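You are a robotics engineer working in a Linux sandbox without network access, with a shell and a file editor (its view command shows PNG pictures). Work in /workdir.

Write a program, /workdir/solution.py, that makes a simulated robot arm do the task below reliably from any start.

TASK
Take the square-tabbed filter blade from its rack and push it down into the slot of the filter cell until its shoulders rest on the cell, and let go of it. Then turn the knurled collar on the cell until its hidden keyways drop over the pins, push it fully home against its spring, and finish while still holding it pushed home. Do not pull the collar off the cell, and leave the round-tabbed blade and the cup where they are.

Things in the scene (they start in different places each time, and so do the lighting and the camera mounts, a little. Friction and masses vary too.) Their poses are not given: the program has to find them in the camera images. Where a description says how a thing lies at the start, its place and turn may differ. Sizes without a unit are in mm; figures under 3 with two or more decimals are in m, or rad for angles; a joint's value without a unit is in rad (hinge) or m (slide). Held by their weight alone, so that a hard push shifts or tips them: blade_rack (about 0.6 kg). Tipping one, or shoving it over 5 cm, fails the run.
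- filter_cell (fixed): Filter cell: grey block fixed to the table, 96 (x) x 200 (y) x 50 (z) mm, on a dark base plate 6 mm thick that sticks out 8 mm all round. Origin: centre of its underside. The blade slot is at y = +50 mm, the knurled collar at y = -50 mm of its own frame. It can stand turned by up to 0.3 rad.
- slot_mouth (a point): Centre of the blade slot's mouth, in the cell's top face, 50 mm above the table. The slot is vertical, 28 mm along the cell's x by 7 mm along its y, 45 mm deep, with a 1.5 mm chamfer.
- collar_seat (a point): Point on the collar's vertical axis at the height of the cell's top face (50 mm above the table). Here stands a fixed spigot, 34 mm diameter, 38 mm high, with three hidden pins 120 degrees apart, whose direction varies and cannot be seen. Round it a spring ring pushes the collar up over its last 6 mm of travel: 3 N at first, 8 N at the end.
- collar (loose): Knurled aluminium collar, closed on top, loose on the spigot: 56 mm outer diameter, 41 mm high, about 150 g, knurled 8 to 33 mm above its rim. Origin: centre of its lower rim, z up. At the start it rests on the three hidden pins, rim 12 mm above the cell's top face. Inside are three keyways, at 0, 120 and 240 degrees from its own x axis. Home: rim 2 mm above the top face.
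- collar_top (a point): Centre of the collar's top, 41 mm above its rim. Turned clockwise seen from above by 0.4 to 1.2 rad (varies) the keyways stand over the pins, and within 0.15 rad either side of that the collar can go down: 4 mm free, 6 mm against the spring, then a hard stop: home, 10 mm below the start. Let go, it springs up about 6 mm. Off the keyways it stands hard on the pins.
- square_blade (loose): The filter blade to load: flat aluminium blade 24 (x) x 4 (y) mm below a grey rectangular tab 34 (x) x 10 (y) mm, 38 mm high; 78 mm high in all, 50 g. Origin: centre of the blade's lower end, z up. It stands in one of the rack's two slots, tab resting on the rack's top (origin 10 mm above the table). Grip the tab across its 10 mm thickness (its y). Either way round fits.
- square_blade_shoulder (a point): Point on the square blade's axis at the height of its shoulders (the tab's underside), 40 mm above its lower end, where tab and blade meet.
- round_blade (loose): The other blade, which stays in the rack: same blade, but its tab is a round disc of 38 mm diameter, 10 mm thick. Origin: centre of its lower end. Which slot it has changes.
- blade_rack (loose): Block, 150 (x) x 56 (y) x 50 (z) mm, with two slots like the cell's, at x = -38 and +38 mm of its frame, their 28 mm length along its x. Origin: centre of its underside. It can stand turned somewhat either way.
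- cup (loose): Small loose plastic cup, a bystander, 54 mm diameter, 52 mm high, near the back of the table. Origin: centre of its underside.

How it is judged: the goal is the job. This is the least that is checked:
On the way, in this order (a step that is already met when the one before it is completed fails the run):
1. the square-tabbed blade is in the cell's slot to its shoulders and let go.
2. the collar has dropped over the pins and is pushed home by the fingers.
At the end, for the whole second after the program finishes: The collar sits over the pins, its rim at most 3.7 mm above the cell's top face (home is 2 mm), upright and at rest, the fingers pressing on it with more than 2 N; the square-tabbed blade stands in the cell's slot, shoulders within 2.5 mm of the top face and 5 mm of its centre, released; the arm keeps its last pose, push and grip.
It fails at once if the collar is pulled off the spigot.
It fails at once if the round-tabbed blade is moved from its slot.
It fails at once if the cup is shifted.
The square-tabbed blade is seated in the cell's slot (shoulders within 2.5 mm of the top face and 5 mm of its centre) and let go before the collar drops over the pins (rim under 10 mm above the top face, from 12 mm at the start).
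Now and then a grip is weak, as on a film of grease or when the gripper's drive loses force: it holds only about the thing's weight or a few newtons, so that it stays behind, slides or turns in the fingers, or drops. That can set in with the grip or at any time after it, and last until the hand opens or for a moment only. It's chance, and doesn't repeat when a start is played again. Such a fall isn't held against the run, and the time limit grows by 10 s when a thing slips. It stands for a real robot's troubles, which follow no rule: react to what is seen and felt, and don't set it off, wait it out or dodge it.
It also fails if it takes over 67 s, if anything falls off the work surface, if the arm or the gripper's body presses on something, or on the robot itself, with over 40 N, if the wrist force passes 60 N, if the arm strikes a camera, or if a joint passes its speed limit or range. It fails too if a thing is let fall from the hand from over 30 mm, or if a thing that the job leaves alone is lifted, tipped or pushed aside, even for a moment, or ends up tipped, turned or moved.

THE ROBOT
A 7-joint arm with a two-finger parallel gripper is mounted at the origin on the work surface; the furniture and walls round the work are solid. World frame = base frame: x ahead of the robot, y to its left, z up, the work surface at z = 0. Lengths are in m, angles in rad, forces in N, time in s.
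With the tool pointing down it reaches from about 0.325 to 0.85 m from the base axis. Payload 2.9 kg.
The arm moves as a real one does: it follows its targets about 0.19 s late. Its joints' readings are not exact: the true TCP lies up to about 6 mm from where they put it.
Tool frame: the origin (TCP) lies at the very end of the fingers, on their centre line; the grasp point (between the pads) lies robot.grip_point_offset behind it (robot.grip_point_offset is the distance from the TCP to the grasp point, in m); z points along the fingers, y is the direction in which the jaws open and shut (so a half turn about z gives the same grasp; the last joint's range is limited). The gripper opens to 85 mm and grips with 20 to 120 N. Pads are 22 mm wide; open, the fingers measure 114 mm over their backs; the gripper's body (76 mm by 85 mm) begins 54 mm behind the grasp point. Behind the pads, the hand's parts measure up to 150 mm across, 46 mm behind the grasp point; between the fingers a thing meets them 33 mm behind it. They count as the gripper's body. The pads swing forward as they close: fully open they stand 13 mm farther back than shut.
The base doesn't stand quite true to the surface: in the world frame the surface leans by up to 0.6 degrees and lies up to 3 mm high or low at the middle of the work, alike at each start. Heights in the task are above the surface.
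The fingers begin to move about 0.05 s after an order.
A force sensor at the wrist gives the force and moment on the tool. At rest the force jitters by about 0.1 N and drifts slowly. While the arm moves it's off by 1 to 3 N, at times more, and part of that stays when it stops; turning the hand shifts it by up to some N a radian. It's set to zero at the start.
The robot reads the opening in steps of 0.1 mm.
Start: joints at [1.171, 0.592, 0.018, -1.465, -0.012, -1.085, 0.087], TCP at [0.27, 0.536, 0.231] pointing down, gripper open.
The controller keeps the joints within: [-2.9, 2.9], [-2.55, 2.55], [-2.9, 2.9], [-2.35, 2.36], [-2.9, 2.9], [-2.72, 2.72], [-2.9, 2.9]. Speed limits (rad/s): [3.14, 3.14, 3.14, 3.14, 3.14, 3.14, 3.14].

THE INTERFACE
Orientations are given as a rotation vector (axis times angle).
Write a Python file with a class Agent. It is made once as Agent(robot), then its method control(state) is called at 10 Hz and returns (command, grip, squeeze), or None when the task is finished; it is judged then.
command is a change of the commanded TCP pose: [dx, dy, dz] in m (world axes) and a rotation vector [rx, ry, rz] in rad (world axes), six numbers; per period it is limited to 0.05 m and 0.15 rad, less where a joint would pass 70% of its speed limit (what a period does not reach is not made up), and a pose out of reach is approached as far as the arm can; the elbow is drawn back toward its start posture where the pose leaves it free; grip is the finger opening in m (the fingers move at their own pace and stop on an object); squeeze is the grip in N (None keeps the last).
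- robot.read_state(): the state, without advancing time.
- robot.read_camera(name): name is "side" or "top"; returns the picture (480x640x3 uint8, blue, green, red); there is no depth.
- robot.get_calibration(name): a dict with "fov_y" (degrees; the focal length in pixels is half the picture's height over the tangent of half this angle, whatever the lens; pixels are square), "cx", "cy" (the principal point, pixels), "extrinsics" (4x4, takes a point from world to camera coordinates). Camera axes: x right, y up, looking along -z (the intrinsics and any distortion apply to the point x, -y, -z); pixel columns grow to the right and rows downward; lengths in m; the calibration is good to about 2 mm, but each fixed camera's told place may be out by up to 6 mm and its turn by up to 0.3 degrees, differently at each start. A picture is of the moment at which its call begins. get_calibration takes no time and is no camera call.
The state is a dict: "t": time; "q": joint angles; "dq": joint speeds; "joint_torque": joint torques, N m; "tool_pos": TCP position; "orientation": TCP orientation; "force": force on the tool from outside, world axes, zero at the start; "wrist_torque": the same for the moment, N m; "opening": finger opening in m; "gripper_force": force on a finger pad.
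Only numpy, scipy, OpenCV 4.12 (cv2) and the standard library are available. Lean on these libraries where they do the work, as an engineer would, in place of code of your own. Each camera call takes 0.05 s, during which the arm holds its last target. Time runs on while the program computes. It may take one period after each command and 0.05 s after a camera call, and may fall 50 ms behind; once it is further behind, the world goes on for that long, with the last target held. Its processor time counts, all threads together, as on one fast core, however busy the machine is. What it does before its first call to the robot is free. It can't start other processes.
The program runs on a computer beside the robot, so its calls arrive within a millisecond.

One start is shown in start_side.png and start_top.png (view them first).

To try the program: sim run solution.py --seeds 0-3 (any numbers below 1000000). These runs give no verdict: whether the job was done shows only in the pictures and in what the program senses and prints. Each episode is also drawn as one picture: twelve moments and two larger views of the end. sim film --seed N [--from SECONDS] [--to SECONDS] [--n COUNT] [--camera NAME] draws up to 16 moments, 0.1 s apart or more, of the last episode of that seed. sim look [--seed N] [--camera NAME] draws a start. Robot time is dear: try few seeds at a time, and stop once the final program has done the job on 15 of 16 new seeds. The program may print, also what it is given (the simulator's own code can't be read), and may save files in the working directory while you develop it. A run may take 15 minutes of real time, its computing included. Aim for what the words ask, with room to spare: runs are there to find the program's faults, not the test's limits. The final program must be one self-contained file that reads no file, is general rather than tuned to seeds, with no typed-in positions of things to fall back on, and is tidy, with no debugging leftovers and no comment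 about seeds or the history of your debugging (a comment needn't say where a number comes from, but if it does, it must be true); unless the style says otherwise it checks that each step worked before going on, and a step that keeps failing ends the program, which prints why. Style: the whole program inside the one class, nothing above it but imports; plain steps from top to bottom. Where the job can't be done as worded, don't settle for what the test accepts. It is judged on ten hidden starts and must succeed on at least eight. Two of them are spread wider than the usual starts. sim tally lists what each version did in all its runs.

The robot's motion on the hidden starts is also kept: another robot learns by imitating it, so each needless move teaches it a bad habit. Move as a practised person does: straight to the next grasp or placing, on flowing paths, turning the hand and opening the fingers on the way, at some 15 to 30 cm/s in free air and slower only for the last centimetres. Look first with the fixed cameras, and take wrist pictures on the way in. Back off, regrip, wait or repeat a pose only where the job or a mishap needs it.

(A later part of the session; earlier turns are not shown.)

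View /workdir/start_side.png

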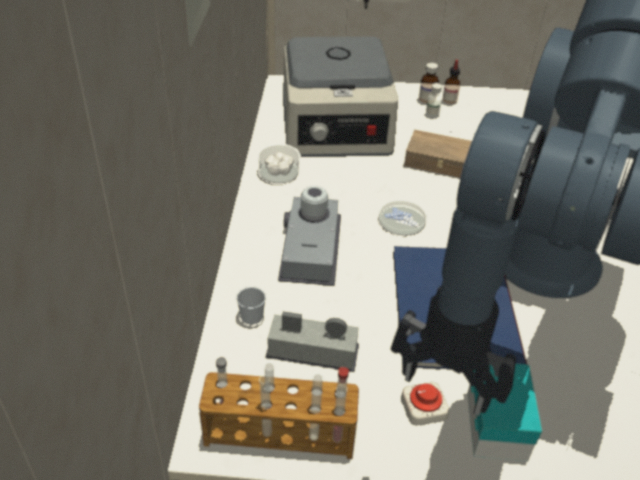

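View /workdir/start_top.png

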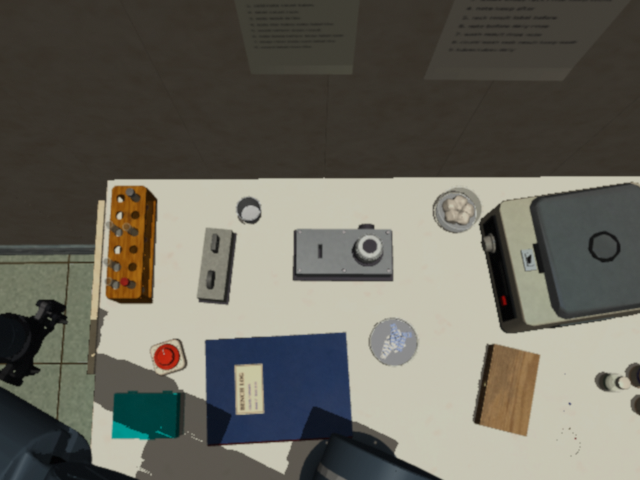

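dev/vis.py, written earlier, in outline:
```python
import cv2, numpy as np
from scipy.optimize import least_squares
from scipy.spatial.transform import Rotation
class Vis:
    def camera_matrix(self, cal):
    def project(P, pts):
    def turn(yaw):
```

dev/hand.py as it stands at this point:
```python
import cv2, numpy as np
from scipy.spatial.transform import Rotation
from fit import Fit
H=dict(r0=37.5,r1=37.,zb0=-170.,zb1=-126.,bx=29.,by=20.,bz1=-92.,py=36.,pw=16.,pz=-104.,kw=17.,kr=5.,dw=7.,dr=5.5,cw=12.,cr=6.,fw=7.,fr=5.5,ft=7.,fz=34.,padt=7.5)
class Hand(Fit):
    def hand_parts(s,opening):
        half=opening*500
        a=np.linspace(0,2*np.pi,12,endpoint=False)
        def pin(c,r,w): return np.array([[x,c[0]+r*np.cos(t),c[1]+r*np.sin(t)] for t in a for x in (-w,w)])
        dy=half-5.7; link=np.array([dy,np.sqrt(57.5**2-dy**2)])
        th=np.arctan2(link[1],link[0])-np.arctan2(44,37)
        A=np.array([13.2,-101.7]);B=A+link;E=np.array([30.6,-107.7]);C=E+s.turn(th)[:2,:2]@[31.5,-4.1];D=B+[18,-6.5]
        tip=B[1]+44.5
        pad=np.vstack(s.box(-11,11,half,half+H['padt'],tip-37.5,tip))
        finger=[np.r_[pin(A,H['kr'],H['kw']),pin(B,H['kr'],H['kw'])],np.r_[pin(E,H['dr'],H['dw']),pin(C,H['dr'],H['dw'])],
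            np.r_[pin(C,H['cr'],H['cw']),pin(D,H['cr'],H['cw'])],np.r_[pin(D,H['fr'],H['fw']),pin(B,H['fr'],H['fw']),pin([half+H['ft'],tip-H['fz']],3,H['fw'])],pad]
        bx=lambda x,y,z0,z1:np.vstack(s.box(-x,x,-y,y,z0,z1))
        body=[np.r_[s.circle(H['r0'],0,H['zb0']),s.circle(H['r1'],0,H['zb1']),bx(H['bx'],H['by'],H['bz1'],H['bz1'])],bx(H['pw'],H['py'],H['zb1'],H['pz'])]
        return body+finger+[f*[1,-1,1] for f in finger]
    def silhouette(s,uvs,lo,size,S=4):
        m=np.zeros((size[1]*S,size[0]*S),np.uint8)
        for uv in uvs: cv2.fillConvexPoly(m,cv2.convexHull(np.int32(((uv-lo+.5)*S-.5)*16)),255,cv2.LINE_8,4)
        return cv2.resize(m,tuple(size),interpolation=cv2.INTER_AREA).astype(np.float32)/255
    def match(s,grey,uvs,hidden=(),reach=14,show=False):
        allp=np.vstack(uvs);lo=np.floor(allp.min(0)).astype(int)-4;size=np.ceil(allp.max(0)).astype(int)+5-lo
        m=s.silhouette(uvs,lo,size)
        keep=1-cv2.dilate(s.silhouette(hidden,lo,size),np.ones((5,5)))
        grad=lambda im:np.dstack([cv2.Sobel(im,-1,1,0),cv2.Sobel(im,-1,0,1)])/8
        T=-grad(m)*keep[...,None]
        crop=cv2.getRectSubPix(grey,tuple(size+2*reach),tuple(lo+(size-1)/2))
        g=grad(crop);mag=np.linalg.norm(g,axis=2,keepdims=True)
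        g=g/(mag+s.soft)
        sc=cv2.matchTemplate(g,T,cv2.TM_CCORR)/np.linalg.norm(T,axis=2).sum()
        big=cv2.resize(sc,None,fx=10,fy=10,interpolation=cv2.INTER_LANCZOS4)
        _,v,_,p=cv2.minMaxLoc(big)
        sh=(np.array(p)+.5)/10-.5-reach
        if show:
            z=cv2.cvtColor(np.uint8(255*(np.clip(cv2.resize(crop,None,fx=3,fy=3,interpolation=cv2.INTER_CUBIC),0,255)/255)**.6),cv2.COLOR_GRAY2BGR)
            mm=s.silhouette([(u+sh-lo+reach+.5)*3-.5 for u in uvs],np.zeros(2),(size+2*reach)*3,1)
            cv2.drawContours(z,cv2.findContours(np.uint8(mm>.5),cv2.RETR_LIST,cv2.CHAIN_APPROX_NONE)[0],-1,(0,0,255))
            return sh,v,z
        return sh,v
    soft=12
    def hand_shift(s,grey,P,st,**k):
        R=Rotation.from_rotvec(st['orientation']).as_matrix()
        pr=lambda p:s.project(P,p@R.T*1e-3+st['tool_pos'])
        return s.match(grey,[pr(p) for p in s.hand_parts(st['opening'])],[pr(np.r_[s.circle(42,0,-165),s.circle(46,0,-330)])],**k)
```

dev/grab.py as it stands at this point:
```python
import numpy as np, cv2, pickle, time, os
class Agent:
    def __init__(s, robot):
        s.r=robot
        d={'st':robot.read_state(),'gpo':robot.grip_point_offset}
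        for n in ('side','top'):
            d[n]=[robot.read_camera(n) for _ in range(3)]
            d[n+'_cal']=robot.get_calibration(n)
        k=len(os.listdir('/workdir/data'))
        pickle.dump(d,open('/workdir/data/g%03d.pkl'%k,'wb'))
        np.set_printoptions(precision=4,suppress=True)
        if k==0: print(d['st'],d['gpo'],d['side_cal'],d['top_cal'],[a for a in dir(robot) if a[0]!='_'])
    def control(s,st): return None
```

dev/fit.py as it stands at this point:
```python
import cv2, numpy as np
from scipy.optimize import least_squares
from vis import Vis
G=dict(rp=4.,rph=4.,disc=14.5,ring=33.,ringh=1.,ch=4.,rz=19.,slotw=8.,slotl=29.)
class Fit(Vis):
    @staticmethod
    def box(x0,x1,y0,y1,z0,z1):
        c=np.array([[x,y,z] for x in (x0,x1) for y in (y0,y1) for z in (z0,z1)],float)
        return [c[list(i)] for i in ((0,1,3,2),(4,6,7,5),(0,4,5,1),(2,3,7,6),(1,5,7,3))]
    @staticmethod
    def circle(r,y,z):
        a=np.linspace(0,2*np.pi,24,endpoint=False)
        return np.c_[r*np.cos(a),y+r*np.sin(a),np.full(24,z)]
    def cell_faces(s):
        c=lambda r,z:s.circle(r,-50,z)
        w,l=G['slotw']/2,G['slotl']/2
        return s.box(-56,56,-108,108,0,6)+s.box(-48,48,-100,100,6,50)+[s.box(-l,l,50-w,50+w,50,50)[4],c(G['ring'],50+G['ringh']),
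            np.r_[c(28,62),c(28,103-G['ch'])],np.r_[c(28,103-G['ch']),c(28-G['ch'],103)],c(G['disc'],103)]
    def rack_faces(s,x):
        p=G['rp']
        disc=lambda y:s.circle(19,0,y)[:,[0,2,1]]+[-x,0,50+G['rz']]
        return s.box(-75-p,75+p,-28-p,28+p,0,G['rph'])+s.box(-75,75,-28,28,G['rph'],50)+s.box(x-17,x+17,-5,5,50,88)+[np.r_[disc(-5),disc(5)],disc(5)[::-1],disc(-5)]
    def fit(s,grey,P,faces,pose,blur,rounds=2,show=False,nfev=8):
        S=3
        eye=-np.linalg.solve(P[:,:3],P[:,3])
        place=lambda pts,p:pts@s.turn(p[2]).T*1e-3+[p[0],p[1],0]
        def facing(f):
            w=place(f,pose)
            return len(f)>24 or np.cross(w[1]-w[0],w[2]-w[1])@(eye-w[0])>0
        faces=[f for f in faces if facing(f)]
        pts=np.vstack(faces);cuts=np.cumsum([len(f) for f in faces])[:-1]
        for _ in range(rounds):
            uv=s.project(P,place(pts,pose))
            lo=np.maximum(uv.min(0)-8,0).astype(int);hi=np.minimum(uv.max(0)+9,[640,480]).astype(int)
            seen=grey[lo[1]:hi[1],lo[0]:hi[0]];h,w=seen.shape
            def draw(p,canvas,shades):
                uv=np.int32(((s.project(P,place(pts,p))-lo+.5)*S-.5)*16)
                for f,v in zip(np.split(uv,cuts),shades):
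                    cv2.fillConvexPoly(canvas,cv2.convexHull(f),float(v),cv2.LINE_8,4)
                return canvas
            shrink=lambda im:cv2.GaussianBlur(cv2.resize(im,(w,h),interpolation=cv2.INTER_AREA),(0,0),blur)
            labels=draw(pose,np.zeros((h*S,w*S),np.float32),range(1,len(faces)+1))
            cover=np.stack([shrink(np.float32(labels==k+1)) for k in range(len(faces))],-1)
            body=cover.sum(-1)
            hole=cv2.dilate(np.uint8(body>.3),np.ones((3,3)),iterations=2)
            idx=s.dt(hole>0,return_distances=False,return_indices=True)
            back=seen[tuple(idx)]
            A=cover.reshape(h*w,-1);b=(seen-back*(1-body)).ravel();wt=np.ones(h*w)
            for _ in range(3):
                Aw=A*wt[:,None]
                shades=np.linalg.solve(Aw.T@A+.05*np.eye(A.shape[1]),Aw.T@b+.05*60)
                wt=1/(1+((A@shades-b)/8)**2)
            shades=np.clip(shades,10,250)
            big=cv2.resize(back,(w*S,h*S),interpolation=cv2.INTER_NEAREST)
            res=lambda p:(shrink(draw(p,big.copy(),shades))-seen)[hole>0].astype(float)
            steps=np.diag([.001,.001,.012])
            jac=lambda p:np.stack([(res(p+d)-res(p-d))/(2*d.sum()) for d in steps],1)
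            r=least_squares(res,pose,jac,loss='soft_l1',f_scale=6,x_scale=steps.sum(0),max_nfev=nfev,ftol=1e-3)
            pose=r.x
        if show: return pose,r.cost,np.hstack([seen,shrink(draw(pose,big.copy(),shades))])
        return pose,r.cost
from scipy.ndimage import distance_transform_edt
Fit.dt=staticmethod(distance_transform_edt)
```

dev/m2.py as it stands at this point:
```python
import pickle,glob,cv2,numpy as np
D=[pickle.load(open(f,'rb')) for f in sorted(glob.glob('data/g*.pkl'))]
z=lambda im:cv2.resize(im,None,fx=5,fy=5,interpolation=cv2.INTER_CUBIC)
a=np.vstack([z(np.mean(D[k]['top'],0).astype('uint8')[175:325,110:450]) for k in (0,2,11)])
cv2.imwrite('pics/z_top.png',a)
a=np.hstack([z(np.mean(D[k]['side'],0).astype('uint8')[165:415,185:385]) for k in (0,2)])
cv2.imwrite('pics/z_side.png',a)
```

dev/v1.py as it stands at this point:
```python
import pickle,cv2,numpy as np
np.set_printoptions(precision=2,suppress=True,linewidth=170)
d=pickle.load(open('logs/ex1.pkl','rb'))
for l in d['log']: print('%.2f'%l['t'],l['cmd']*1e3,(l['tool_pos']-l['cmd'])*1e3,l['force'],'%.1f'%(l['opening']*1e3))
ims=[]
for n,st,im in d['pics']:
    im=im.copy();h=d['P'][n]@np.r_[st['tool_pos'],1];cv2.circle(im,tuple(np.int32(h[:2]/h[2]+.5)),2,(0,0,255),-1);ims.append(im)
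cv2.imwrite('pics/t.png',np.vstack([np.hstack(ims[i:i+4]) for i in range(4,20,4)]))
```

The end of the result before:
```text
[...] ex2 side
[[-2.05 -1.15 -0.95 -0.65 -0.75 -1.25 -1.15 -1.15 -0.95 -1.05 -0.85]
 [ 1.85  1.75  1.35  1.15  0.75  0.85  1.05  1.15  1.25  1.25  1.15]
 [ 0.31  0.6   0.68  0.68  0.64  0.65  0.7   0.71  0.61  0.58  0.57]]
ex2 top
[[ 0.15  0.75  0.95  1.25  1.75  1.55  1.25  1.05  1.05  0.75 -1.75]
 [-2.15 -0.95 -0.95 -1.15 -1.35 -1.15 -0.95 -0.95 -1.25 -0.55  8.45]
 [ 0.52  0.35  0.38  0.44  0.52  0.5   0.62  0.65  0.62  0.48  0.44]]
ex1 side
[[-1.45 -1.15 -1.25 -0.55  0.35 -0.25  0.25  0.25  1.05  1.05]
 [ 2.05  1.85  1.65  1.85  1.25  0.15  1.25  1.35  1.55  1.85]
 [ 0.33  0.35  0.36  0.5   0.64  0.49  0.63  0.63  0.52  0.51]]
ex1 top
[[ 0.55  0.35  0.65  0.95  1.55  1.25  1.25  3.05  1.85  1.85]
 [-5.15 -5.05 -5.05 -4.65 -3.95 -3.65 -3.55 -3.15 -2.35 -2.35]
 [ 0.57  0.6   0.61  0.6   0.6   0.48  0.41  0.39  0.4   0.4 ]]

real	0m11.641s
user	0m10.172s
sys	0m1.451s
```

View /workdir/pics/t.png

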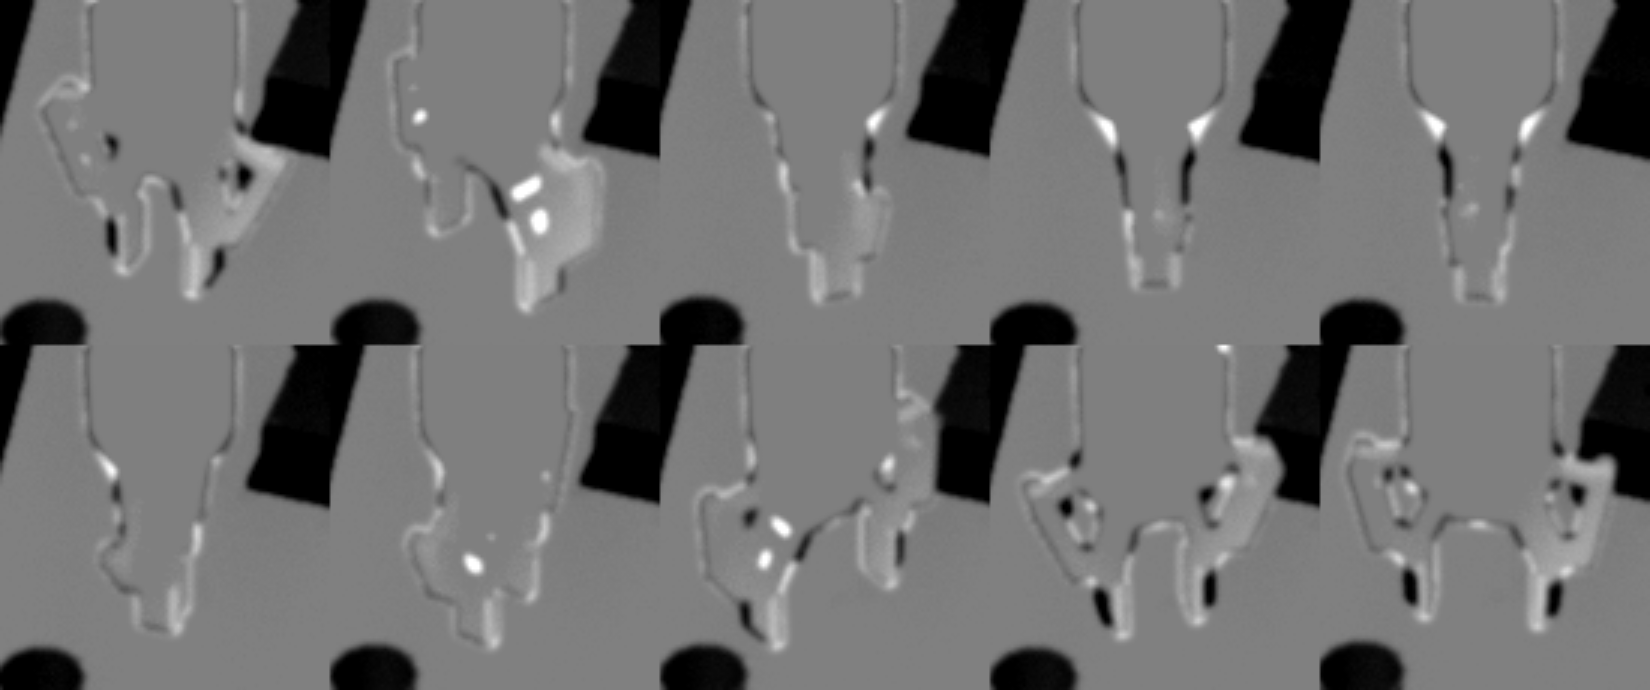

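```bash
cd /workdir; python3 - <<'E'
s=open('dev/hand.py').read()
a=s.index("H=dict(");b=s.index("class Hand")
s=s[:a]+"H=dict(r0=37.5,r1=37.5,zb0=-172.,zb1=-133.,bx=15.,by=25.,bz1=-105.,py=25.,pw=17.,pz=-88.,kw=17.,kr=5.,dw=5.,dr=5.5,cw=12.,cr=6.,fw=7.,fr=5.,ft=13.,fz=8.,padt=6.5,fb=14.)\n"+s[b:]
s=s.replace("np.r_[pin(D,H['fr'],H['fw']),pin(B,H['fr'],H['fw']),pin([half+H['ft'],tip-H['fz']],3,H['fw'])],pad]","np.r_[pin(D,H['fr'],H['fw']),pin(B,H['fr'],H['fw'])],np.r_[pin(B,H['fb']/2,H['fw']),pin([half+H['ft']-4,tip-H['fz']],4,H['fw'])],pad]")
open('dev/hand.py','w').write(s)
E
OMP_NUM_THREADS=1 python3 dev/v5.py | sed 's/np.float64//g'
cat > dev/t3.py <<'E'
import pickle,glob,cv2,numpy as np,sys
z=[]
sys.path.insert(0,'dev');from fit import *
V=Fit()
for k in (0,1,3,5,7,9):
    d=pickle.load(open('data/g%03d.pkl'%k,'rb'));P={n:V.camera_matrix(d[n+'_cal']) for n in ('top','side')}
    p=V.search(d['top'][0],P['top'])['rack'][1];g=np.float32(np.mean(d['side'],0).mean(2))
    r=min([V.fit(g,P['side'],V.rack_faces(x),p,1.,5)+(x,) for x in (-38,38)],key=lambda a:a[1]);p=r[0]
    R=V.turn(p[2]);o=np.r_[p[:2],0]+R@[-.09,.005,.1]
    Hh=P['side']@np.vstack([np.c_[R[:,0]*2e-4,[0,0,-2e-4],o],[0,0,1]])
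    im=cv2.warpPerspective(g,Hh,(900,300),flags=cv2.INTER_CUBIC|cv2.WARP_INVERSE_MAP);im=cv2.cvtColor(np.uint8(np.clip((im-40)*1.8,0,255)),8)
    for zz in (50,60,70,80,90):cv2.line(im,(0,(100-zz)*5),(900,(100-zz)*5),(0,0,255))
    z.append(im)
cv2.imwrite('pics/t2.png',np.vstack([np.hstack(z[i:i+2]) for i in (0,2,4)]))
E
python3 dev/t3.py
```

View /workdir/pics/t2.png

```text
{'r0': (37.6), 'r1': (37.4), 'zb0': (-172.0), 'zb1': (-132.8), 'bx': (0.1), 'by': (38.1), 'bz1': (-89.0), 'py': (26.6), 'pw': (16.8), 'pz': (-79.9), 'kw': (12.6), 'kr': (5.8), 'dw': (3.5), 'dr': (6.0), 'cw': (12.0), 'cr': (5.8), 'fw': (6.7), 'fr': (4.9), 'ft': (12.4), 'fz': (8.5), 'padt': (2.0), 'fb': (11.2)} [-1.02  1.48  1.26]
ex2 side
[[-1.95 -1.15 -1.05 -1.05 -1.05 -1.05 -0.85 -0.95 -0.95 -0.95 -0.95]
 [ 1.55  1.65  1.15  1.45  1.35  1.15  1.15  1.25  1.35  1.65  1.55]
 [ 0.36  0.61  0.68  0.67  0.66  0.67  0.68  0.7   0.6   0.62  0.61]]
ex2 top
[[-0.15  0.95  1.05  1.15  1.35  1.35  1.15  1.45  1.05  0.95 -2.15]
 [-2.15 -0.95 -0.95 -1.15 -1.25 -1.15 -0.95 -0.95 -1.05 -0.45  9.15]
 [ 0.55  0.37  0.4   0.46  0.53  0.55  0.64  0.66  0.61  0.45  0.43]]
ex1 side
[[-1.25 -1.15 -1.05 -0.55 -0.15  0.35  0.55  0.45  1.25  1.25]
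 [ 1.45  1.65  1.35  1.55  1.35  0.85  1.25  1.25  1.65  1.85]
 [ 0.4   0.41  0.42  0.5   0.63  0.52  0.65  0.64  0.52  0.51]]
ex1 top
[[ 0.25  0.35  0.65  0.95  1.45  1.35  1.35  3.75  1.95  1.85]
 [-5.05 -4.95 -4.85 -4.65 -3.95 -3.65 -3.55 -3.15 -2.35 -2.35]
 [ 0.59  0.62  0.63  0.62  0.62  0.53  0.43  0.44  0.4   0.4 ]]
```

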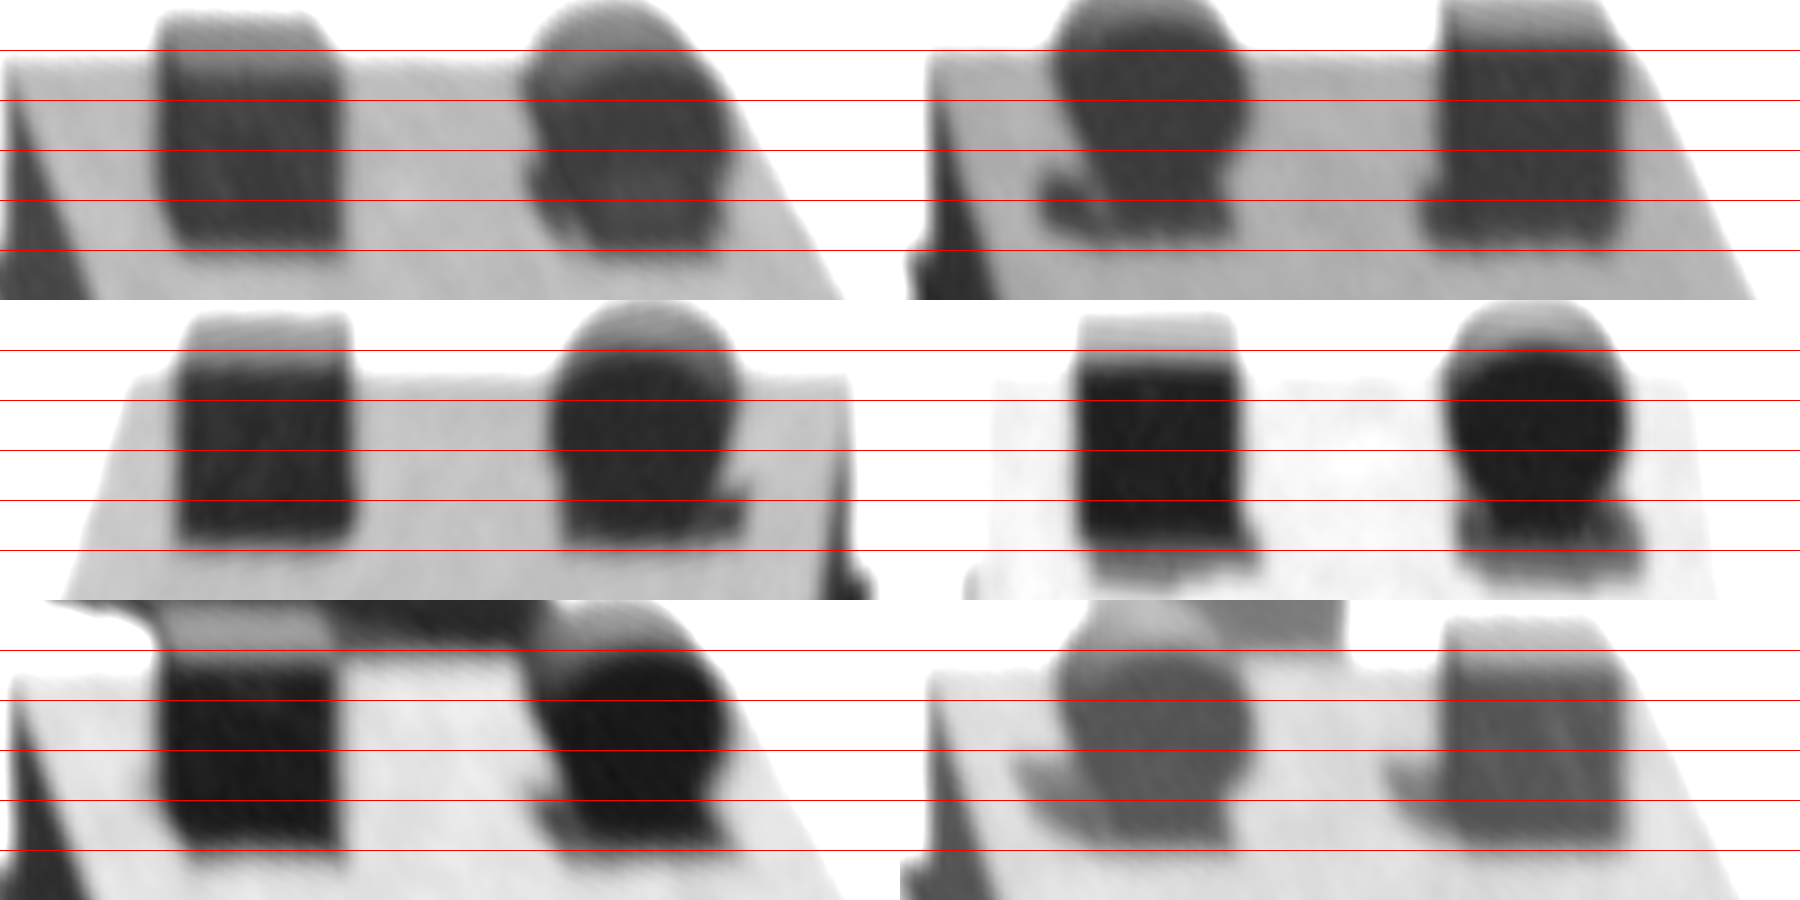

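```bash
cd /workdir; python3 - <<'E'
s=open('dev/fit.py').read()
s=s.replace("rz=19.","rz=22.,neck=12.,nt=2.,cp=8.,cph=6.")
s=s.replace("+[np.r_[disc(-5)","+s.box(-x-G['neck'],-x+G['neck'],-G['nt'],G['nt'],50,60)[3:4]+[np.r_[disc(-5)")
s=s.replace("s.box(-56,56,-108,108,0,6)","s.box(-48-G['cp'],48+G['cp'],-100-G['cp'],100+G['cp'],0,G['cph'])")
open('dev/fit.py','w').write(s)
E
cat > dev/t4.py <<'E'
import pickle,glob,cv2,numpy as np,time,sys
sys.path.insert(0,'dev');from hand import *;from fit import G
from multiprocessing import Pool
cv2.setNumThreads(1)
np.set_printoptions(precision=1,suppress=True,linewidth=150)
V=Hand();D=[];G.update(bt=.7,bs=1.1)
def coarse(g,P,faces,p):
    pl=lambda f:f@V.turn(p[2]).T*1e-3+[p[0],p[1],0]
    sh,v=V.match(g,[V.project(P,pl(f)) for f in faces],reach=16)
    uv=V.project(P,[p[0],p[1],.04])+sh
    x=np.linalg.solve(np.c_[P[:,0],P[:,1],P[:,3]+.04*P[:,2]],np.r_[uv,1]);return np.r_[x[:2]/x[2],p[2]]
for f in sorted(glob.glob('data/g*.pkl')):
    d=pickle.load(open(f,'rb'));P={n:V.camera_matrix(d[n+'_cal']) for n in ('top','side')}
    b=V.search(d['top'][0],P['top']);g={n:np.float32(d[n][0].mean(2)) for n in P}
    c=V.fit(g['top'],P['top'],V.cell_faces(),b['cell'][1],.7)[0];r=V.fit(g['top'],P['top'],V.rack_faces(38),b['rack'][1],.7)[0]
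    c2=coarse(g['side'],P['side'],V.cell_faces(),c);r2=r+c2-c
    x=min((V.fit(g['side'],P['side'],V.rack_faces(x),r2,1.1)[1],x) for x in (-38,38))[1]
    D.append((g,P,x,dict(top=(c,r),side=(c2,r2))))
def one(a):
    k,h=a;G.update(h);g,P,x,p=D[k]
    return {n:[V.fit(g[n],P[n],f,q,G['b'+n[0]],2) for f,q in zip((V.cell_faces(),V.rack_faces(x)),p[n])] for n in P}
h=dict(G)
with Pool(4) as pool:
    ev=lambda h:sum(r[1] for o in pool.map(one,[(k,h) for k in range(12)]) for n in o for r in o[n])
    best=ev(h)
    for step in (1,.5):
        for k in h:
            for sg in (1,-1):
                for it in range(4):
                    h2=dict(h,**{k:h[k]+sg*step*(.15 if k in('bt','bs') else 1)});v=ev(h2)
                    if v<best:best,h=v,h2
                    else:break
        print(best,h,flush=True)
for k in range(12):
    o=one((k,h));g,P,x,p=D[k]
    print((o['side'][0][0]-o['top'][0][0])*1e3,(o['side'][1][0]-o['top'][1][0])*1e3,(o['side'][0][0]-p['side'][0])*1e3,x,[round(V.fit(g[n],P[n],V.rack_faces(-x),o[n][1][0],G['b'+n[0]],2)[1]-o[n][1][1]) for n in P])
E
time OMP_NUM_THREADS=1 python3 dev/t4.py
```

```text
4919778.298123551 {'rp': 3.0, 'rph': 3.0, 'disc': 13.5, 'ring': 33.0, 'ringh': 0.0, 'ch': 5.0, 'rz': 21.0, 'neck': 16.0, 'nt': 6.0, 'cp': 7.0, 'cph': 7.0, 'slotw': 8.0, 'slotl': 28.0, 'bt': 0.7, 'bs': 1.1}
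4887784.729927624 {'rp': 3.5, 'rph': 3.0, 'disc': 13.5, 'ring': 33.0, 'ringh': 0.0, 'ch': 5.0, 'rz': 21.0, 'neck': 16.5, 'nt': 6.5, 'cp': 7.0, 'cph': 7.0, 'slotw': 7.5, 'slotl': 28.0, 'bt': 0.7749999999999999, 'bs': 1.1}
[-6.5 11.2  5.3] [-7.3 10.9  4.6] [-0.2  0.   5.3] -38 [-65, 16085]
[ 2.9 -9.8 -4.9] [  3.2  -9.3 -12.3] [ 0.4 -0.5 -5.4] 38 [840, 19195]
[ 2.3 12.   5.3] [  2.4  10.3 -10.4] [-0.5  0.6  5.5] 38 [1706, 16313]
[-0.3 -1.7 -6.1] [  1.   -0.1 -11.4] [-0.6 -0.1 -6.1] -38 [-1447, 12347]
[ 7.9  2.7 10.2] [ 4.9  1.8 -1.6] [-0.2 -1.2 10.1] 38 [5332, 17495]
[1.5 0.5 5.6] [ 0.6  1.2 -4.8] [-0.3  0.   5.5] -38 [1712, 20996]
[-1.5  4.1 -5.3] [  0.2   5.7 -14.4] [-0.4 -2.9 -5.6] -38 [3889, -4675]
[-0.7  1.1  3.2] [ -0.8   0.6 -12.3] [-0.2  1.3  3.4] -38 [513, 17118]
[ -1.3 -11.9  -2.8] [ -1.7 -10.9  -3.4] [-0.3  0.7 -3. ] 38 [2919, -359]
[-5.  13.8  5.8] [-6.2 13.  -0.9] [-0.1 -0.   5.8] 38 [5712, -14777]
[0.9 9.3 5.8] [-0.8  7.4 -8. ] [-0.8 -2.8  5.2] -38 [2628, 4753]
[18.  -2.7  5.3] [ 17.7  -1.9 -13.3] [-0.5  1.9  5.9] -38 [5171, 17525]

real	0m47.036s
user	2m25.890s
sys	0m0.496s
```

```bash
cd /workdir; sim run dev/grab.py --seeds 12-39 | tail -1
cat > dev/t5.py <<'E'
import pickle,glob,cv2,numpy as np,time,sys,os
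sys.path.insert(0,'dev');from hand import *;from fit import G
cv2.setNumThreads(1)
np.set_printoptions(precision=1,suppress=True,linewidth=150)
V=Hand();G.update({'rp': 3.5, 'rph': 3.0, 'disc': 13.5, 'ring': 33.0, 'ringh': 0.0, 'ch': 5.0, 'rz': 21.0,'cp': 7.5, 'cph': 6.0, 'slotw': 7.5, 'slotl': 28.0})
def coarse(g,P,faces,p):
    pl=lambda f:f@V.turn(p[2]).T*1e-3+[p[0],p[1],0]
    sh,v=V.match(g,[V.project(P,pl(f)) for f in faces],reach=16)
    uv=V.project(P,[p[0],p[1],.04])+sh
    x=np.linalg.solve(np.c_[P[:,0],P[:,1],P[:,3]+.04*P[:,2]],np.r_[uv,1]);return np.r_[x[:2]/x[2],p[2]]
out=[]
for k,f in enumerate(sorted(glob.glob('data/g*.pkl'))):
    d=pickle.load(open(f,'rb'));P={n:V.camera_matrix(d[n+'_cal']) for n in ('top','side')}
    b=V.search(d['top'][0],P['top']);g={n:np.float32(d[n][0].mean(2)) for n in P}
    c=V.fit(g['top'],P['top'],V.cell_faces(),b['cell'][1],.75)[0];r=V.fit(g['top'],P['top'],V.rack_faces(38)[:10],b['rack'][1],.75)[0]
    c2=V.fit(g['side'],P['side'],V.cell_faces(),coarse(g['side'],P['side'],V.cell_faces(),c),1.1)[0];r2=r+np.r_[(c2-c)[:2],0]
    pr=lambda f:V.project(P['side'],f@V.turn(r2[2]).T*1e-3+[r2[0],r2[1],0])
    sc=[]
    for x in (-38,38):
        disc=lambda y:V.circle(19,0,y)[:,[0,2,1]]+[x,0,71]
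        sq=np.vstack(V.box(x-17,x+17,-5,5,50,88));rd=np.r_[disc(-5),disc(5)]
        hid=[pr(np.vstack(V.box(x-30,x+30,5,15,40,57)))]
        sc.append([[V.match(g['side'],[pr(p)],h,reach=2)[1] for p in (sq,rd)] for h in (hid,[])])
    sc=np.array(sc);dd=(sc[1,:,0]-sc[1,:,1])-(sc[0,:,0]-sc[0,:,1]);x=38 if dd[0]>0 else -38
    r3=V.fit(g['side'],P['side'],V.rack_faces(x),r2,1.1)[0]
    print(k,'%.2f %.2f'%(b['cell'][0],b['rack'][0]),r*1e3,c*1e3,(c2-c)*1e3,(r3-r2)*1e3,dd*100,(sc[:,0,0]-sc[:,0,1])*100)
    uv=pr(np.array([0,0,60.]));im=cv2.resize(cv2.getRectSubPix(d['side'][0],(120,80),tuple(uv)),None,fx=3,fy=3,interpolation=cv2.INTER_CUBIC)
    cv2.circle(im,tuple(np.int32((pr(np.array([x,5,70.]))-uv)*3+[180,120])),3,(0,0,255),-1);cv2.putText(im,str(k),(3,20),0,.7,(255,0,0),2);out.append(im)
cv2.imwrite('pics/t.png',np.vstack([np.hstack(out[i:i+5]) for i in range(0,40,5)]))
E
OMP_NUM_THREADS=1 python3 dev/t5.py
```

View /workdir/pics/t.png

```text
28 run
0 1.20 0.92 [ 526.4  275.3 -389.3] [ 463.8   51.8 -293.6] [-6.5 11.6  5.3] [-0.7 -0.7  1.5] [-15.  -10.6] [ 7.1 -7.8]
1 1.17 0.96 [ 527.   201.4 -271.4] [440.6 -63.3 268.3] [ 2.7 -9.8 -5.4] [  0.6   0.2 -10.8] [18.2  9.5] [-11.2   6.9]
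2 1.08 0.96 [421.5 304.6 185. ] [ 529.4  -52.  -246.8] [ 2.5 13.1  4.3] [ 0.1 -2.5 -8.8] [15.6 11.7] [-10.8   4.7]
3 1.19 0.92 [470.2 242.1 361.7] [463.2  -6.3  51. ] [-0.3 -1.8 -5.4] [  1.3   1.9 -10.9] [-14.9  -9. ] [ 6.8 -8.1]
4 1.21 0.87 [ 539.5  324.4 -336.5] [ 472.1  -81.3 -254.1] [8.  3.6 7.8] [-2.9 -2.  -1.4] [17.9 11.5] [-8.6  9.3]
5 1.20 0.84 [439.7 296.9 -56.6] [ 431.9   91.2 -131.6] [1.9 0.8 7. ] [-1.4  0.5 -4.5] [-14.1  -4.2] [ 6.1 -7.9]
6 1.19 0.93 [518.4 276.2 -79.8] [542.7   3.1 -72.9] [-1.6  4.3 -5.3] [  2.3  -0.2 -18.1] [-5.1 -9. ] [ 4.8 -0.3]
7 1.24 0.97 [ 507.4  206.7 -357.3] [ 474.5   30.1 -162.6] [-0.7  1.   2.5] [-0.   0.3 -8.4] [-2.6  3.5] [-3.5 -6.1]
8 1.14 0.79 [509.9 168.1  58.7] [490.1 -26.6 171.8] [ -1.3 -11.8  -2.6] [-0.4  0.9 -8. ] [1.9 1.8] [2.6 4.5]
9 1.25 0.91 [ 486.4  235.  -368.7] [509.7 -15.4 163.1] [-5.3 14.   8.2] [-0.8 -1.5 -3.4] [ 0.3 10.2] [6.7 7. ]
10 1.20 0.95 [538.6 329.4  21.4] [ 401.2 -132.2 -212.7] [ 0.9 10.7  6.1] [-1.6 -3.4 -8.4] [-10.3  -3.8] [ 5.9 -4.4]
11 1.14 0.85 [543.7 327.4  24.6] [ 411.4 -106.9 -280.6] [18.4 -1.3  5.1] [-0.4  0.  -7.9] [-14.3  -9.2] [  3.1 -11.2]
12 1.19 0.96 [491.4 256.7  15.3] [521.2  20.9 218.1] [ 6.6 -6.  -6.3] [ 0.5 -0.  -0. ] [13.9  8.3] [-7.5  6.5]
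13 1.24 0.94 [ 441.   264.8 -229.5] [ 491.5   60.7 -197.2] [ 1.5 -3.2 10.1] [-1.1  0.9  1. ] [-10.6  -3.7] [ 4.3 -6.3]
14 1.21 0.90 [408.9 307.6 198.5] [ 430.7  -91.5 -272.3] [-4.4  2.4 -0.3] [  1.7  -0.4 -15.8] [-14.3  -3.3] [ 5.7 -8.6]
15 1.11 0.92 [ 431.6  302.7 -408.9] [ 541.4  -18.6 -146.2] [-8.8 -4.7  4.5] [ 0.2  0.7 -3.4] [19.3  7.4] [-11.    8.4]
16 1.26 0.92 [ 423.9  253.6 -270. ] [510.4 -47.2 -81.1] [  4.  -12.8   4.7] [-0.7  2.4 -8.4] [-17.4 -11. ] [  6.7 -10.7]
17 1.18 0.85 [ 407.7  205.8 -785. ] [ 553.5  119.2 -251.2] [-0.9  0.2  4.3] [-0.5  1.1 -7.8] [-19.4 -13.7] [  6.9 -12.5]
18 1.25 0.84 [489.3 211.5 462.3] [484.7 -59.7 -90.9] [ 6.7 -0.6  1.2] [-0.1  0.4 -6.7] [15.3  4.9] [-9.5  5.8]
19 1.19 0.97 [516.2 309.1 155. ] [ 440.3  122.2 -261.6] [ 4.1 -4.5  2.3] [  0.5  -0.2 -10.1] [-10.   2.] [ 2. -8.]
20 1.04 0.71 [455.4 313.1 390.9] [469.5  20.5  14.5] [ 8.5  1.1 -2.9] [ 0.5  1.3 -2.2] [16.1 18.9] [-11.    5.1]
21 1.25 0.81 [538.4 285.1 113.7] [ 450.7  -70.2 -247.7] [-12.    1.1   3.6] [-1.8 -3.2  3.9] [16.2  9. ] [-8.1  8.1]
22 1.23 0.91 [ 496.1  262.1 -235.6] [497.   65.8  89.3] [-1.4  1.8  3.9] [-0.9  0.3 -2.2] [14.2  9.9] [-9.8  4.4]
23 1.07 0.67 [474.3 273.8  -6.8] [ 547.    50.5 -237.4] [-0.3  4.2  8.8] [-1.6 -2.1 16.2] [-6.8 -2.3] [ -5.5 -12.3]
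24 1.25 0.96 [396.8 350.7 252.3] [520.3  66.9   6.5] [  7.8 -16.2   2.1] [ 0.6  3.6 -6.8] [16.7  9.8] [-8.8  7.9]
25 1.15 0.94 [ 521.7  225.7 -361.5] [475.5  30.2 -73.3] [ 1.4  6.6 -8.4] [ 2.6  0.1 -1.5] [14.2 11.3] [-7.7  6.5]
26 1.17 0.96 [ 499.8  288.4 -357.9] [490.6 -45.  123.9] [8.1 1.4 5. ] [-2.2  0.1 -4. ] [-20.5 -16.2] [  6.3 -14.2]
27 1.25 0.67 [486.4 189.7 104.7] [ 447.8   -2.9 -103.1] [-10.8   8.8  -1.4] [  0.8  -0.6 -11.2] [-7.4 -2.5] [-1.  -8.4]
28 1.18 0.94 [ 540.7  176.3 -166.4] [ 542.2    5.2 -278.3] [-2.  -1.1 -0.4] [  0.6   0.  -17.5] [ 2.7 -2.3] [-2.   0.7]
29 1.21 0.94 [ 528.8  200.5 -348.1] [ 457.5  -76.2 -136.1] [ 2.1 10.8 -2.1] [ 1.7 -1.6 -8.6] [17.7  8.8] [-10.9   6.8]
30 1.19 0.80 [415.8 240.9 -46.4] [461.1  15.4  58.7] [11.3  1.4  0.3] [-0.4  1.7 -0.8] [13.6 18.3] [-8.8  4.8]
31 1.16 0.93 [ 421.9  170.4 -440.9] [512.2 -36.4 -18.2] [-11.7  -9.1   4.5] [  0.3   0.4 -11. ] [-11.7  -9.2] [ 7.3 -4.4]
32 1.09 0.76 [554.5 361.3  21.3] [ 548.3  -14.5 -107.5] [-0.3 -4.   2.7] [ -0.1  -2.2 -12. ] [-16.  -11.7] [ 8.6 -7.4]
33 1.19 0.92 [480.7 288.5 257.1] [ 459.3   24.1 -148.5] [-4.4  5.8  2. ] [ 0.5 -0.9 -5.6] [15.1 14. ] [-9.7  5.4]
34 1.23 0.80 [481.9 265.1 100.4] [516.9 -19.8  90.8] [-3.   5.7 -3.9] [  1.4   0.9 -16.1] [-12.6  -5.5] [ 5.5 -7.1]
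35 1.22 0.84 [ 537.9  249.7 -686.7] [483.7  59.9 269.3] [-2.1  4.6 -6.4] [-0.6 -0.3 -9.7] [-18.6 -15. ] [  8.  -10.6]
36 1.12 0.81 [ 397.3  336.4 -400.9] [518.5  65.7 -57.6] [ 2.3 -2.5 -0.5] [ 0.4  2.5 -9.2] [19.3 12.2] [-11.7   7.6]
37 1.25 0.96 [446.3 341.1 -62.8] [535.1 -60.9 123. ] [ 2.4 -8.2  0.5] [-1.4  3.8 -3.4] [16.3 12.3] [-10.7   5.6]
38 1.26 0.90 [488.  213.4 148.5] [ 494.6   -0.4 -115.5] [ 2.2 -1.7 -1.2] [ 0.3  1.  -4.6] [11.3 10.2] [-3.9  7.4]
39 1.11 0.95 [430.1 304.2 363.8] [483.6 -40.9  79. ] [-7.3 -3.6 -0.6] [  1.3   1.  -11.6] [-15.5 -11. ] [ 6.3 -9.2]
```

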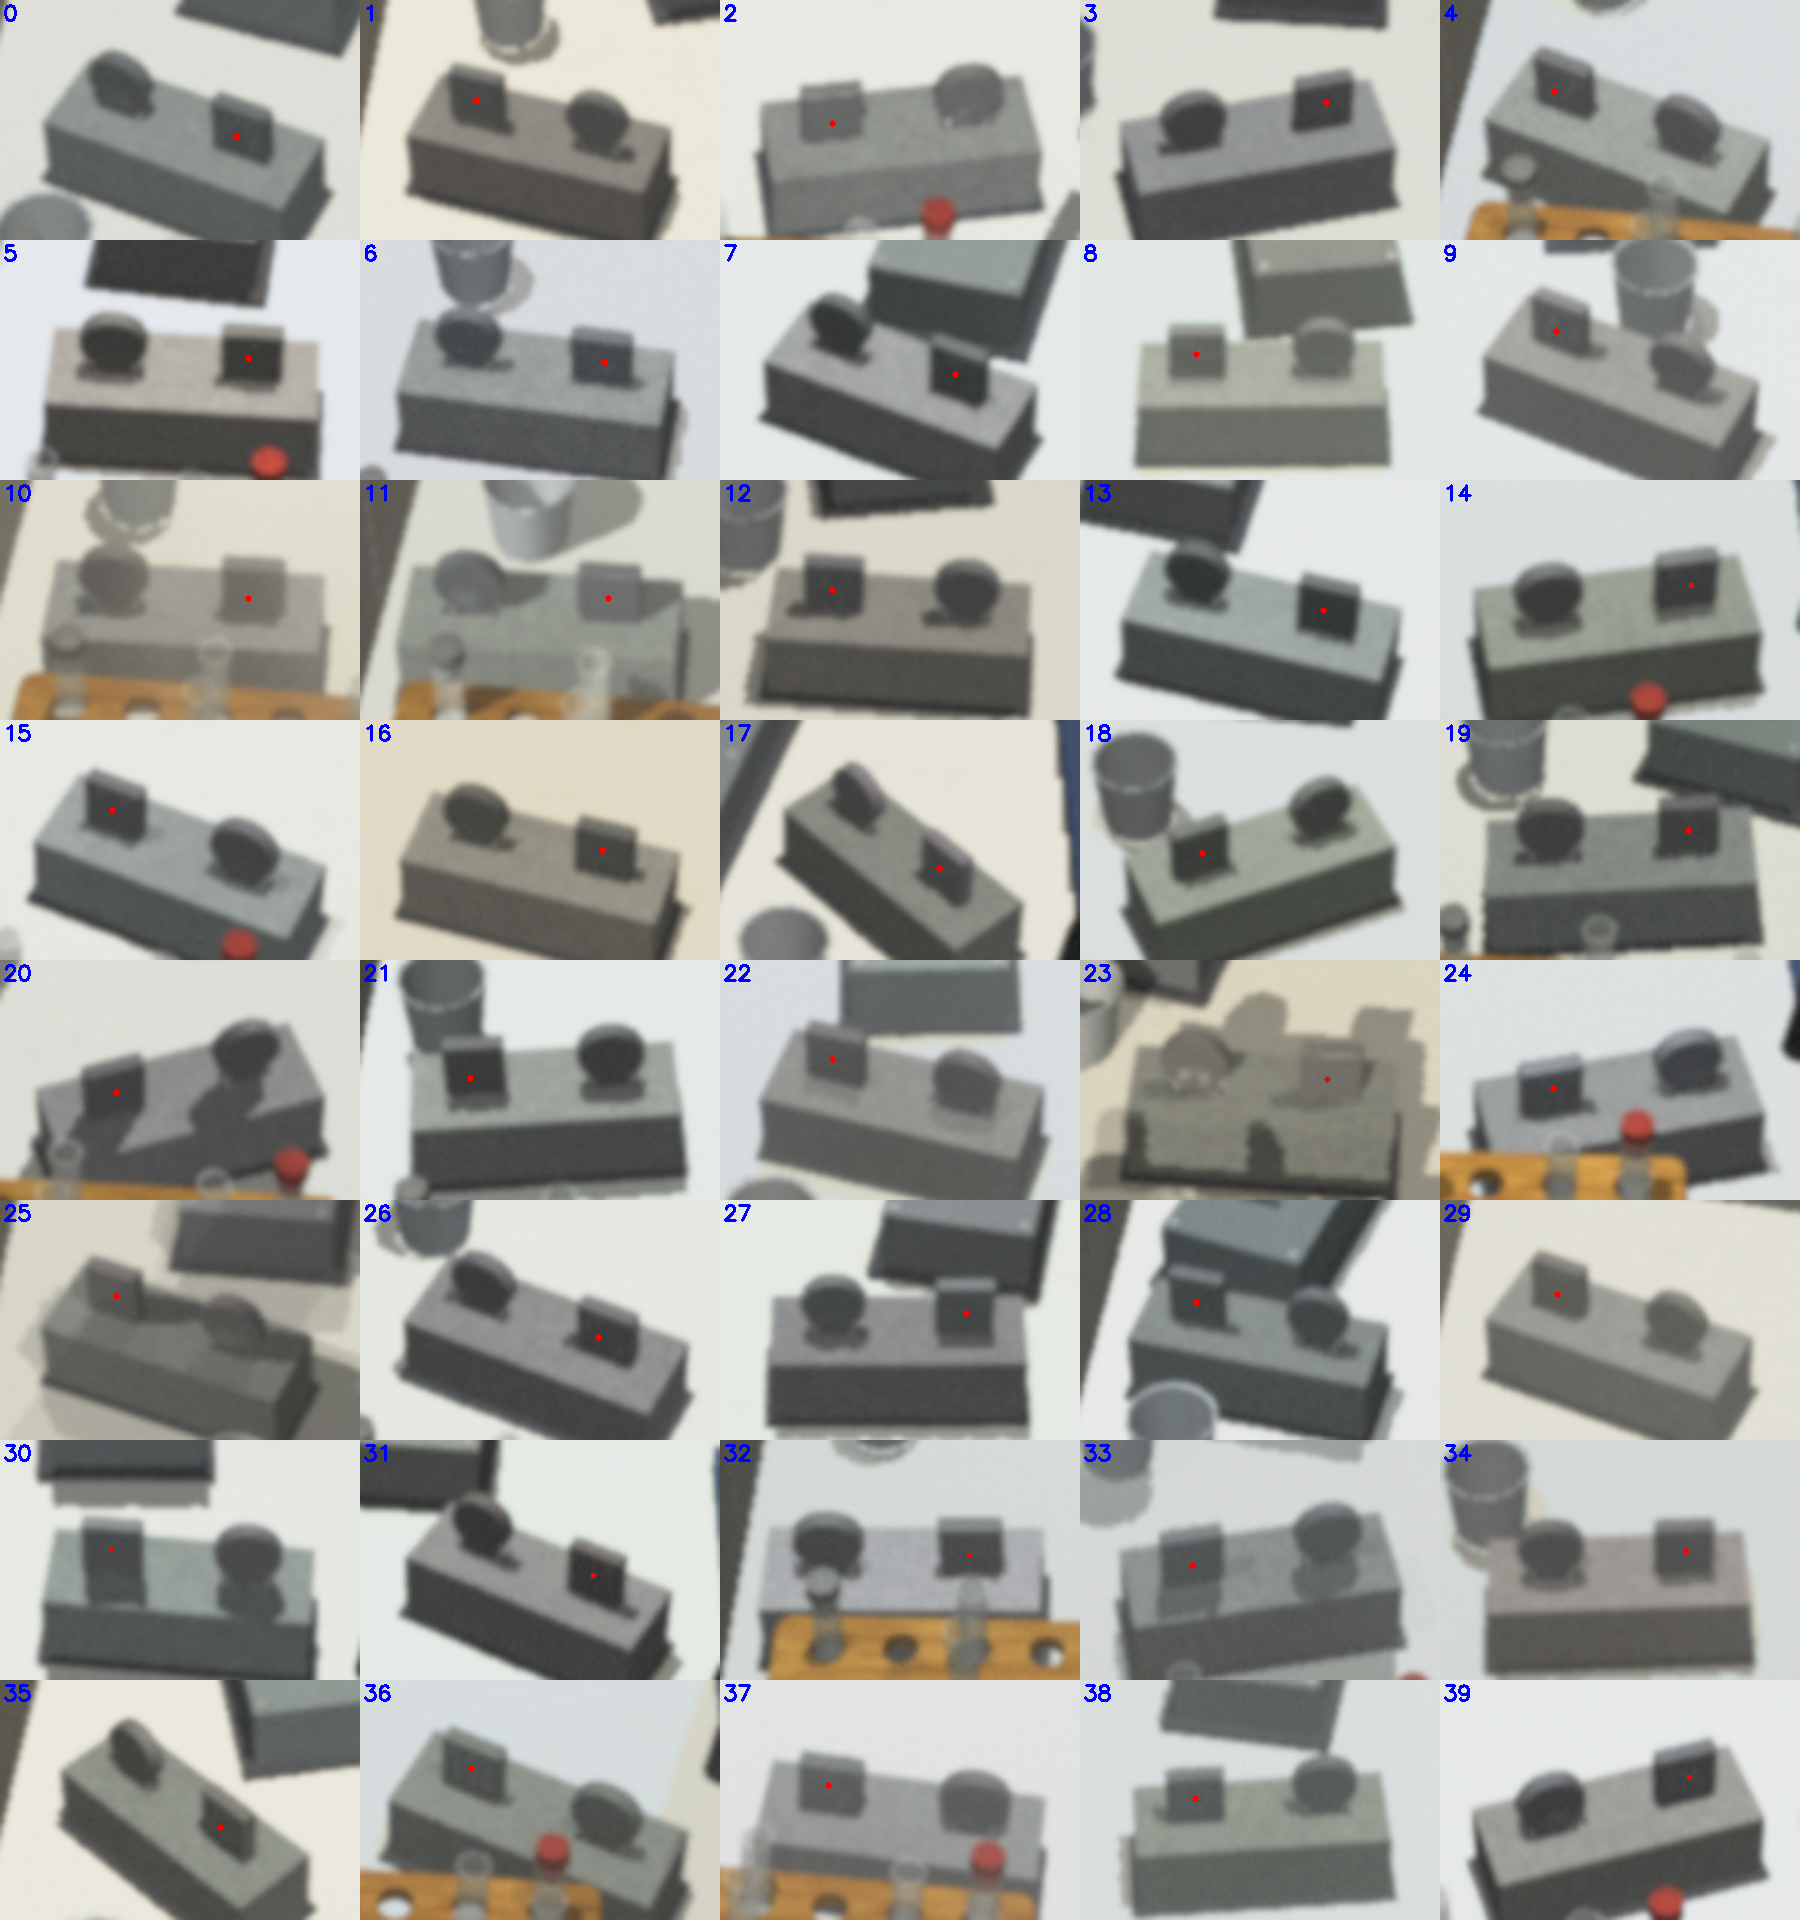

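```bash
cd /workdir; cat > dev/v6.py <<'E'
import pickle,numpy as np,cv2,sys
sys.path.insert(0,'dev');from vis import *
np.set_printoptions(precision=2,suppress=True,linewidth=170)
for f in ('ex1','ex2'):
    d=pickle.load(open(f'logs/{f}.pkl','rb'));L=d['log'][:45] if f=='ex1' else d['log']
    R=Rotation.from_rotvec([l['orientation'] for l in L]).as_matrix();F=np.array([l['force'] for l in L])
    A=(R-R[0])[:,:2,:2].reshape(-1,2);b=np.linalg.lstsq(A,F[:,:2].ravel(),rcond=None)[0];print(b,np.std(F[:,:2].ravel()-A@b),np.std(F[:,2]))
for l,r in list(zip(L,R))[20:60]:print('%.2f %.3f'%(l['t'],np.arctan2(r[1,0],r[0,0])),l['force'],l['wrist_torque'],(l['tool_pos']-l['cmd'])*1e3,l['q'][6].round(2))
V=Vis();d=pickle.load(open('data/g000.pkl','rb'))
for a,b in (((131,282),(339,390)),((137,193),(213,385))):
    X=cv2.triangulatePoints(V.camera_matrix(d['top_cal']),V.camera_matrix(d['side_cal']),np.array(a,float),np.array(b,float)).ravel();print(X[:3]/X[3]*1e3)
E
python3 dev/v6.py
```

```text
[ 7.88 -2.24] 0.4758971728709389 0.3005034299942988
[-0.57 -2.23] 0.3957839482759659 0.28951478035868283
2.10 1.193 [ 0.18 -0.01 -0.23] [ 0.01 -0.02 -0.  ] [-2.13  0.86  3.23] -0.63
2.20 1.196 [ 0.07 -0.67 -0.1 ] [-0.01 -0.   -0.01] [-0.79  0.02  1.27] -0.63
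2.30 1.198 [-0.19 -0.5   0.04] [ 0.01 -0.01 -0.01] [-0.16 -0.03  0.71] -0.63
2.40 1.199 [-0.18 -0.19  0.02] [-0.   -0.01  0.  ] [0.23 0.15 0.69] -0.64
2.50 1.199 [ 0.06 -0.17  0.13] [-0.   -0.   -0.01] [0.43 0.18 0.61] -0.64
2.60 1.199 [-0.14 -0.3   0.01] [ 0.01  0.   -0.01] [0.53 0.17 0.46] -0.64
2.70 1.199 [ 0.02 -0.25  0.16] [ 0.01  0.   -0.02] [0.59 0.17 0.32] -0.64
2.80 1.199 [ 0.05 -0.21  0.11] [ 0. -0.  0.] [0.63 0.22 0.25] -0.64
2.90 1.200 [-0.03 -0.34  0.19] [-0.    0.01 -0.01] [0.69 0.25 0.22] -0.64
3.00 1.201 [-0.08 -0.13  0.06] [ 0.01 -0.01 -0.01] [1.   0.   0.27] -0.64
3.20 1.201 [-0.09 -0.38  0.31] [ 0.    0.01 -0.  ] [1.09 0.02 0.25] -0.64
3.30 1.188 [-1.01  0.59 -0.17] [0.06 0.04 0.  ] [1.64 0.2  0.22] -0.62
3.40 1.127 [ 0.6  -0.73  0.08] [-0.06 -0.03  0.  ] [ 4.43 -3.07  0.72] -0.57
3.50 1.022 [-0.32  0.16 -0.02] [0.   0.02 0.01] [ 5.55 -3.1   0.69] -0.49
3.60 0.916 [ 0.15  0.35 -0.16] [-0.01  0.   -0.  ] [ 6.53 -2.51  0.21] -0.4
3.70 0.850 [-0.07  0.46  0.47] [-0.01  0.01  0.  ] [ 6.97 -2.05 -0.36] -0.34
3.80 0.819 [0.39 0.22 0.42] [-0.03 -0.    0.01] [ 6.91 -1.7  -0.47] -0.31
3.90 0.806 [0.32 0.68 0.18] [-0.    0.01  0.  ] [ 5.37 -1.32 -0.33] -0.3
4.00 0.801 [ 0.41  0.94 -0.22] [-0.    0.02  0.02] [ 3.93 -1.4  -0.48] -0.29
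4.20 0.795 [ 0.24  0.65 -0.06] [-0.    0.01  0.01] [ 3.29 -1.74 -0.42] -0.29
4.30 0.781 [0.28 0.49 0.26] [-0.04  0.01  0.01] [ 2.76 -1.59 -0.45] -0.27
4.40 0.726 [-0.27  1.41 -0.43] [0.05 0.05 0.02] [-0.28  1.01 -0.33] -0.22
4.50 0.623 [-0.13  0.52  0.51] [-0.03 -0.    0.01] [0.05 0.85 2.16] -0.13
4.60 0.517 [ 1.05  0.41 -0.02] [-0.02  0.01  0.  ] [0.38 0.87 2.19] -0.04
4.70 0.451 [ 0.42  0.85 -0.34] [-0.03  0.02  0.01] [0.02 0.98 1.32] 0.02
4.80 0.421 [ 0.52  1.39 -0.08] [-0.01  0.03  0.01] [-0.14  1.06  1.09] 0.05
4.90 0.407 [0.51 1.31 0.1 ] [-0.02  0.02  0.  ] [-0.06  0.95  1.16] 0.06
5.00 0.401 [ 0.68  1.46 -0.01] [-0.02  0.02  0.01] [-0.09  1.    1.16] 0.07
5.20 0.400 [ 0.49  1.59 -0.25] [-0.01  0.02  0.01] [0.44 1.68 0.32] 0.08
5.30 0.391 [0.99 1.04 0.02] [-0.01  0.    0.  ] [1.12 1.06 0.17] 0.09
5.40 0.362 [ 1.29  1.25 -0.1 ] [-0.04  0.03  0.02] [1.25 0.82 0.2 ] 0.12
5.50 0.315 [ 1.15  2.27 -0.48] [0.01 0.03 0.01] [1.35 0.39 0.24] 0.16
5.60 0.258 [1.37 1.26 0.72] [-0.07 -0.    0.01] [ 2.17 -2.96  0.96] 0.21
5.70 0.224 [ 0.7   1.37 -0.4 ] [-0.04  0.06  0.  ] [ 1.56 -3.57  0.11] 0.24
5.80 0.208 [1.07 1.57 0.13] [-0.02  0.02  0.01] [ 2.44 -2.3   0.66] 0.26
5.90 0.199 [ 1.09  1.77 -0.2 ] [-0.04  0.03  0.  ] [ 2.42 -2.31  0.62] 0.27
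6.00 0.194 [ 1.23  1.83 -0.02] [-0.02  0.03  0.01] [ 2.46 -2.2   0.7 ] 0.27
6.20 0.199 [ 0.98  1.73 -0.08] [-0.    0.04  0.01] [ 1.38  1.73 -0.38] 0.28
6.30 0.193 [ 1.09  1.61 -0.25] [-0.03  0.02  0.01] [ 1.38  2.13 -0.56] 0.29
6.40 0.165 [ 1.31  1.64 -0.01] [-0.05  0.03  0.02] [ 1.46  2.03 -0.48] 0.31
[399.47 441.53 143.07]
[579.1  440.24 141.65]
```

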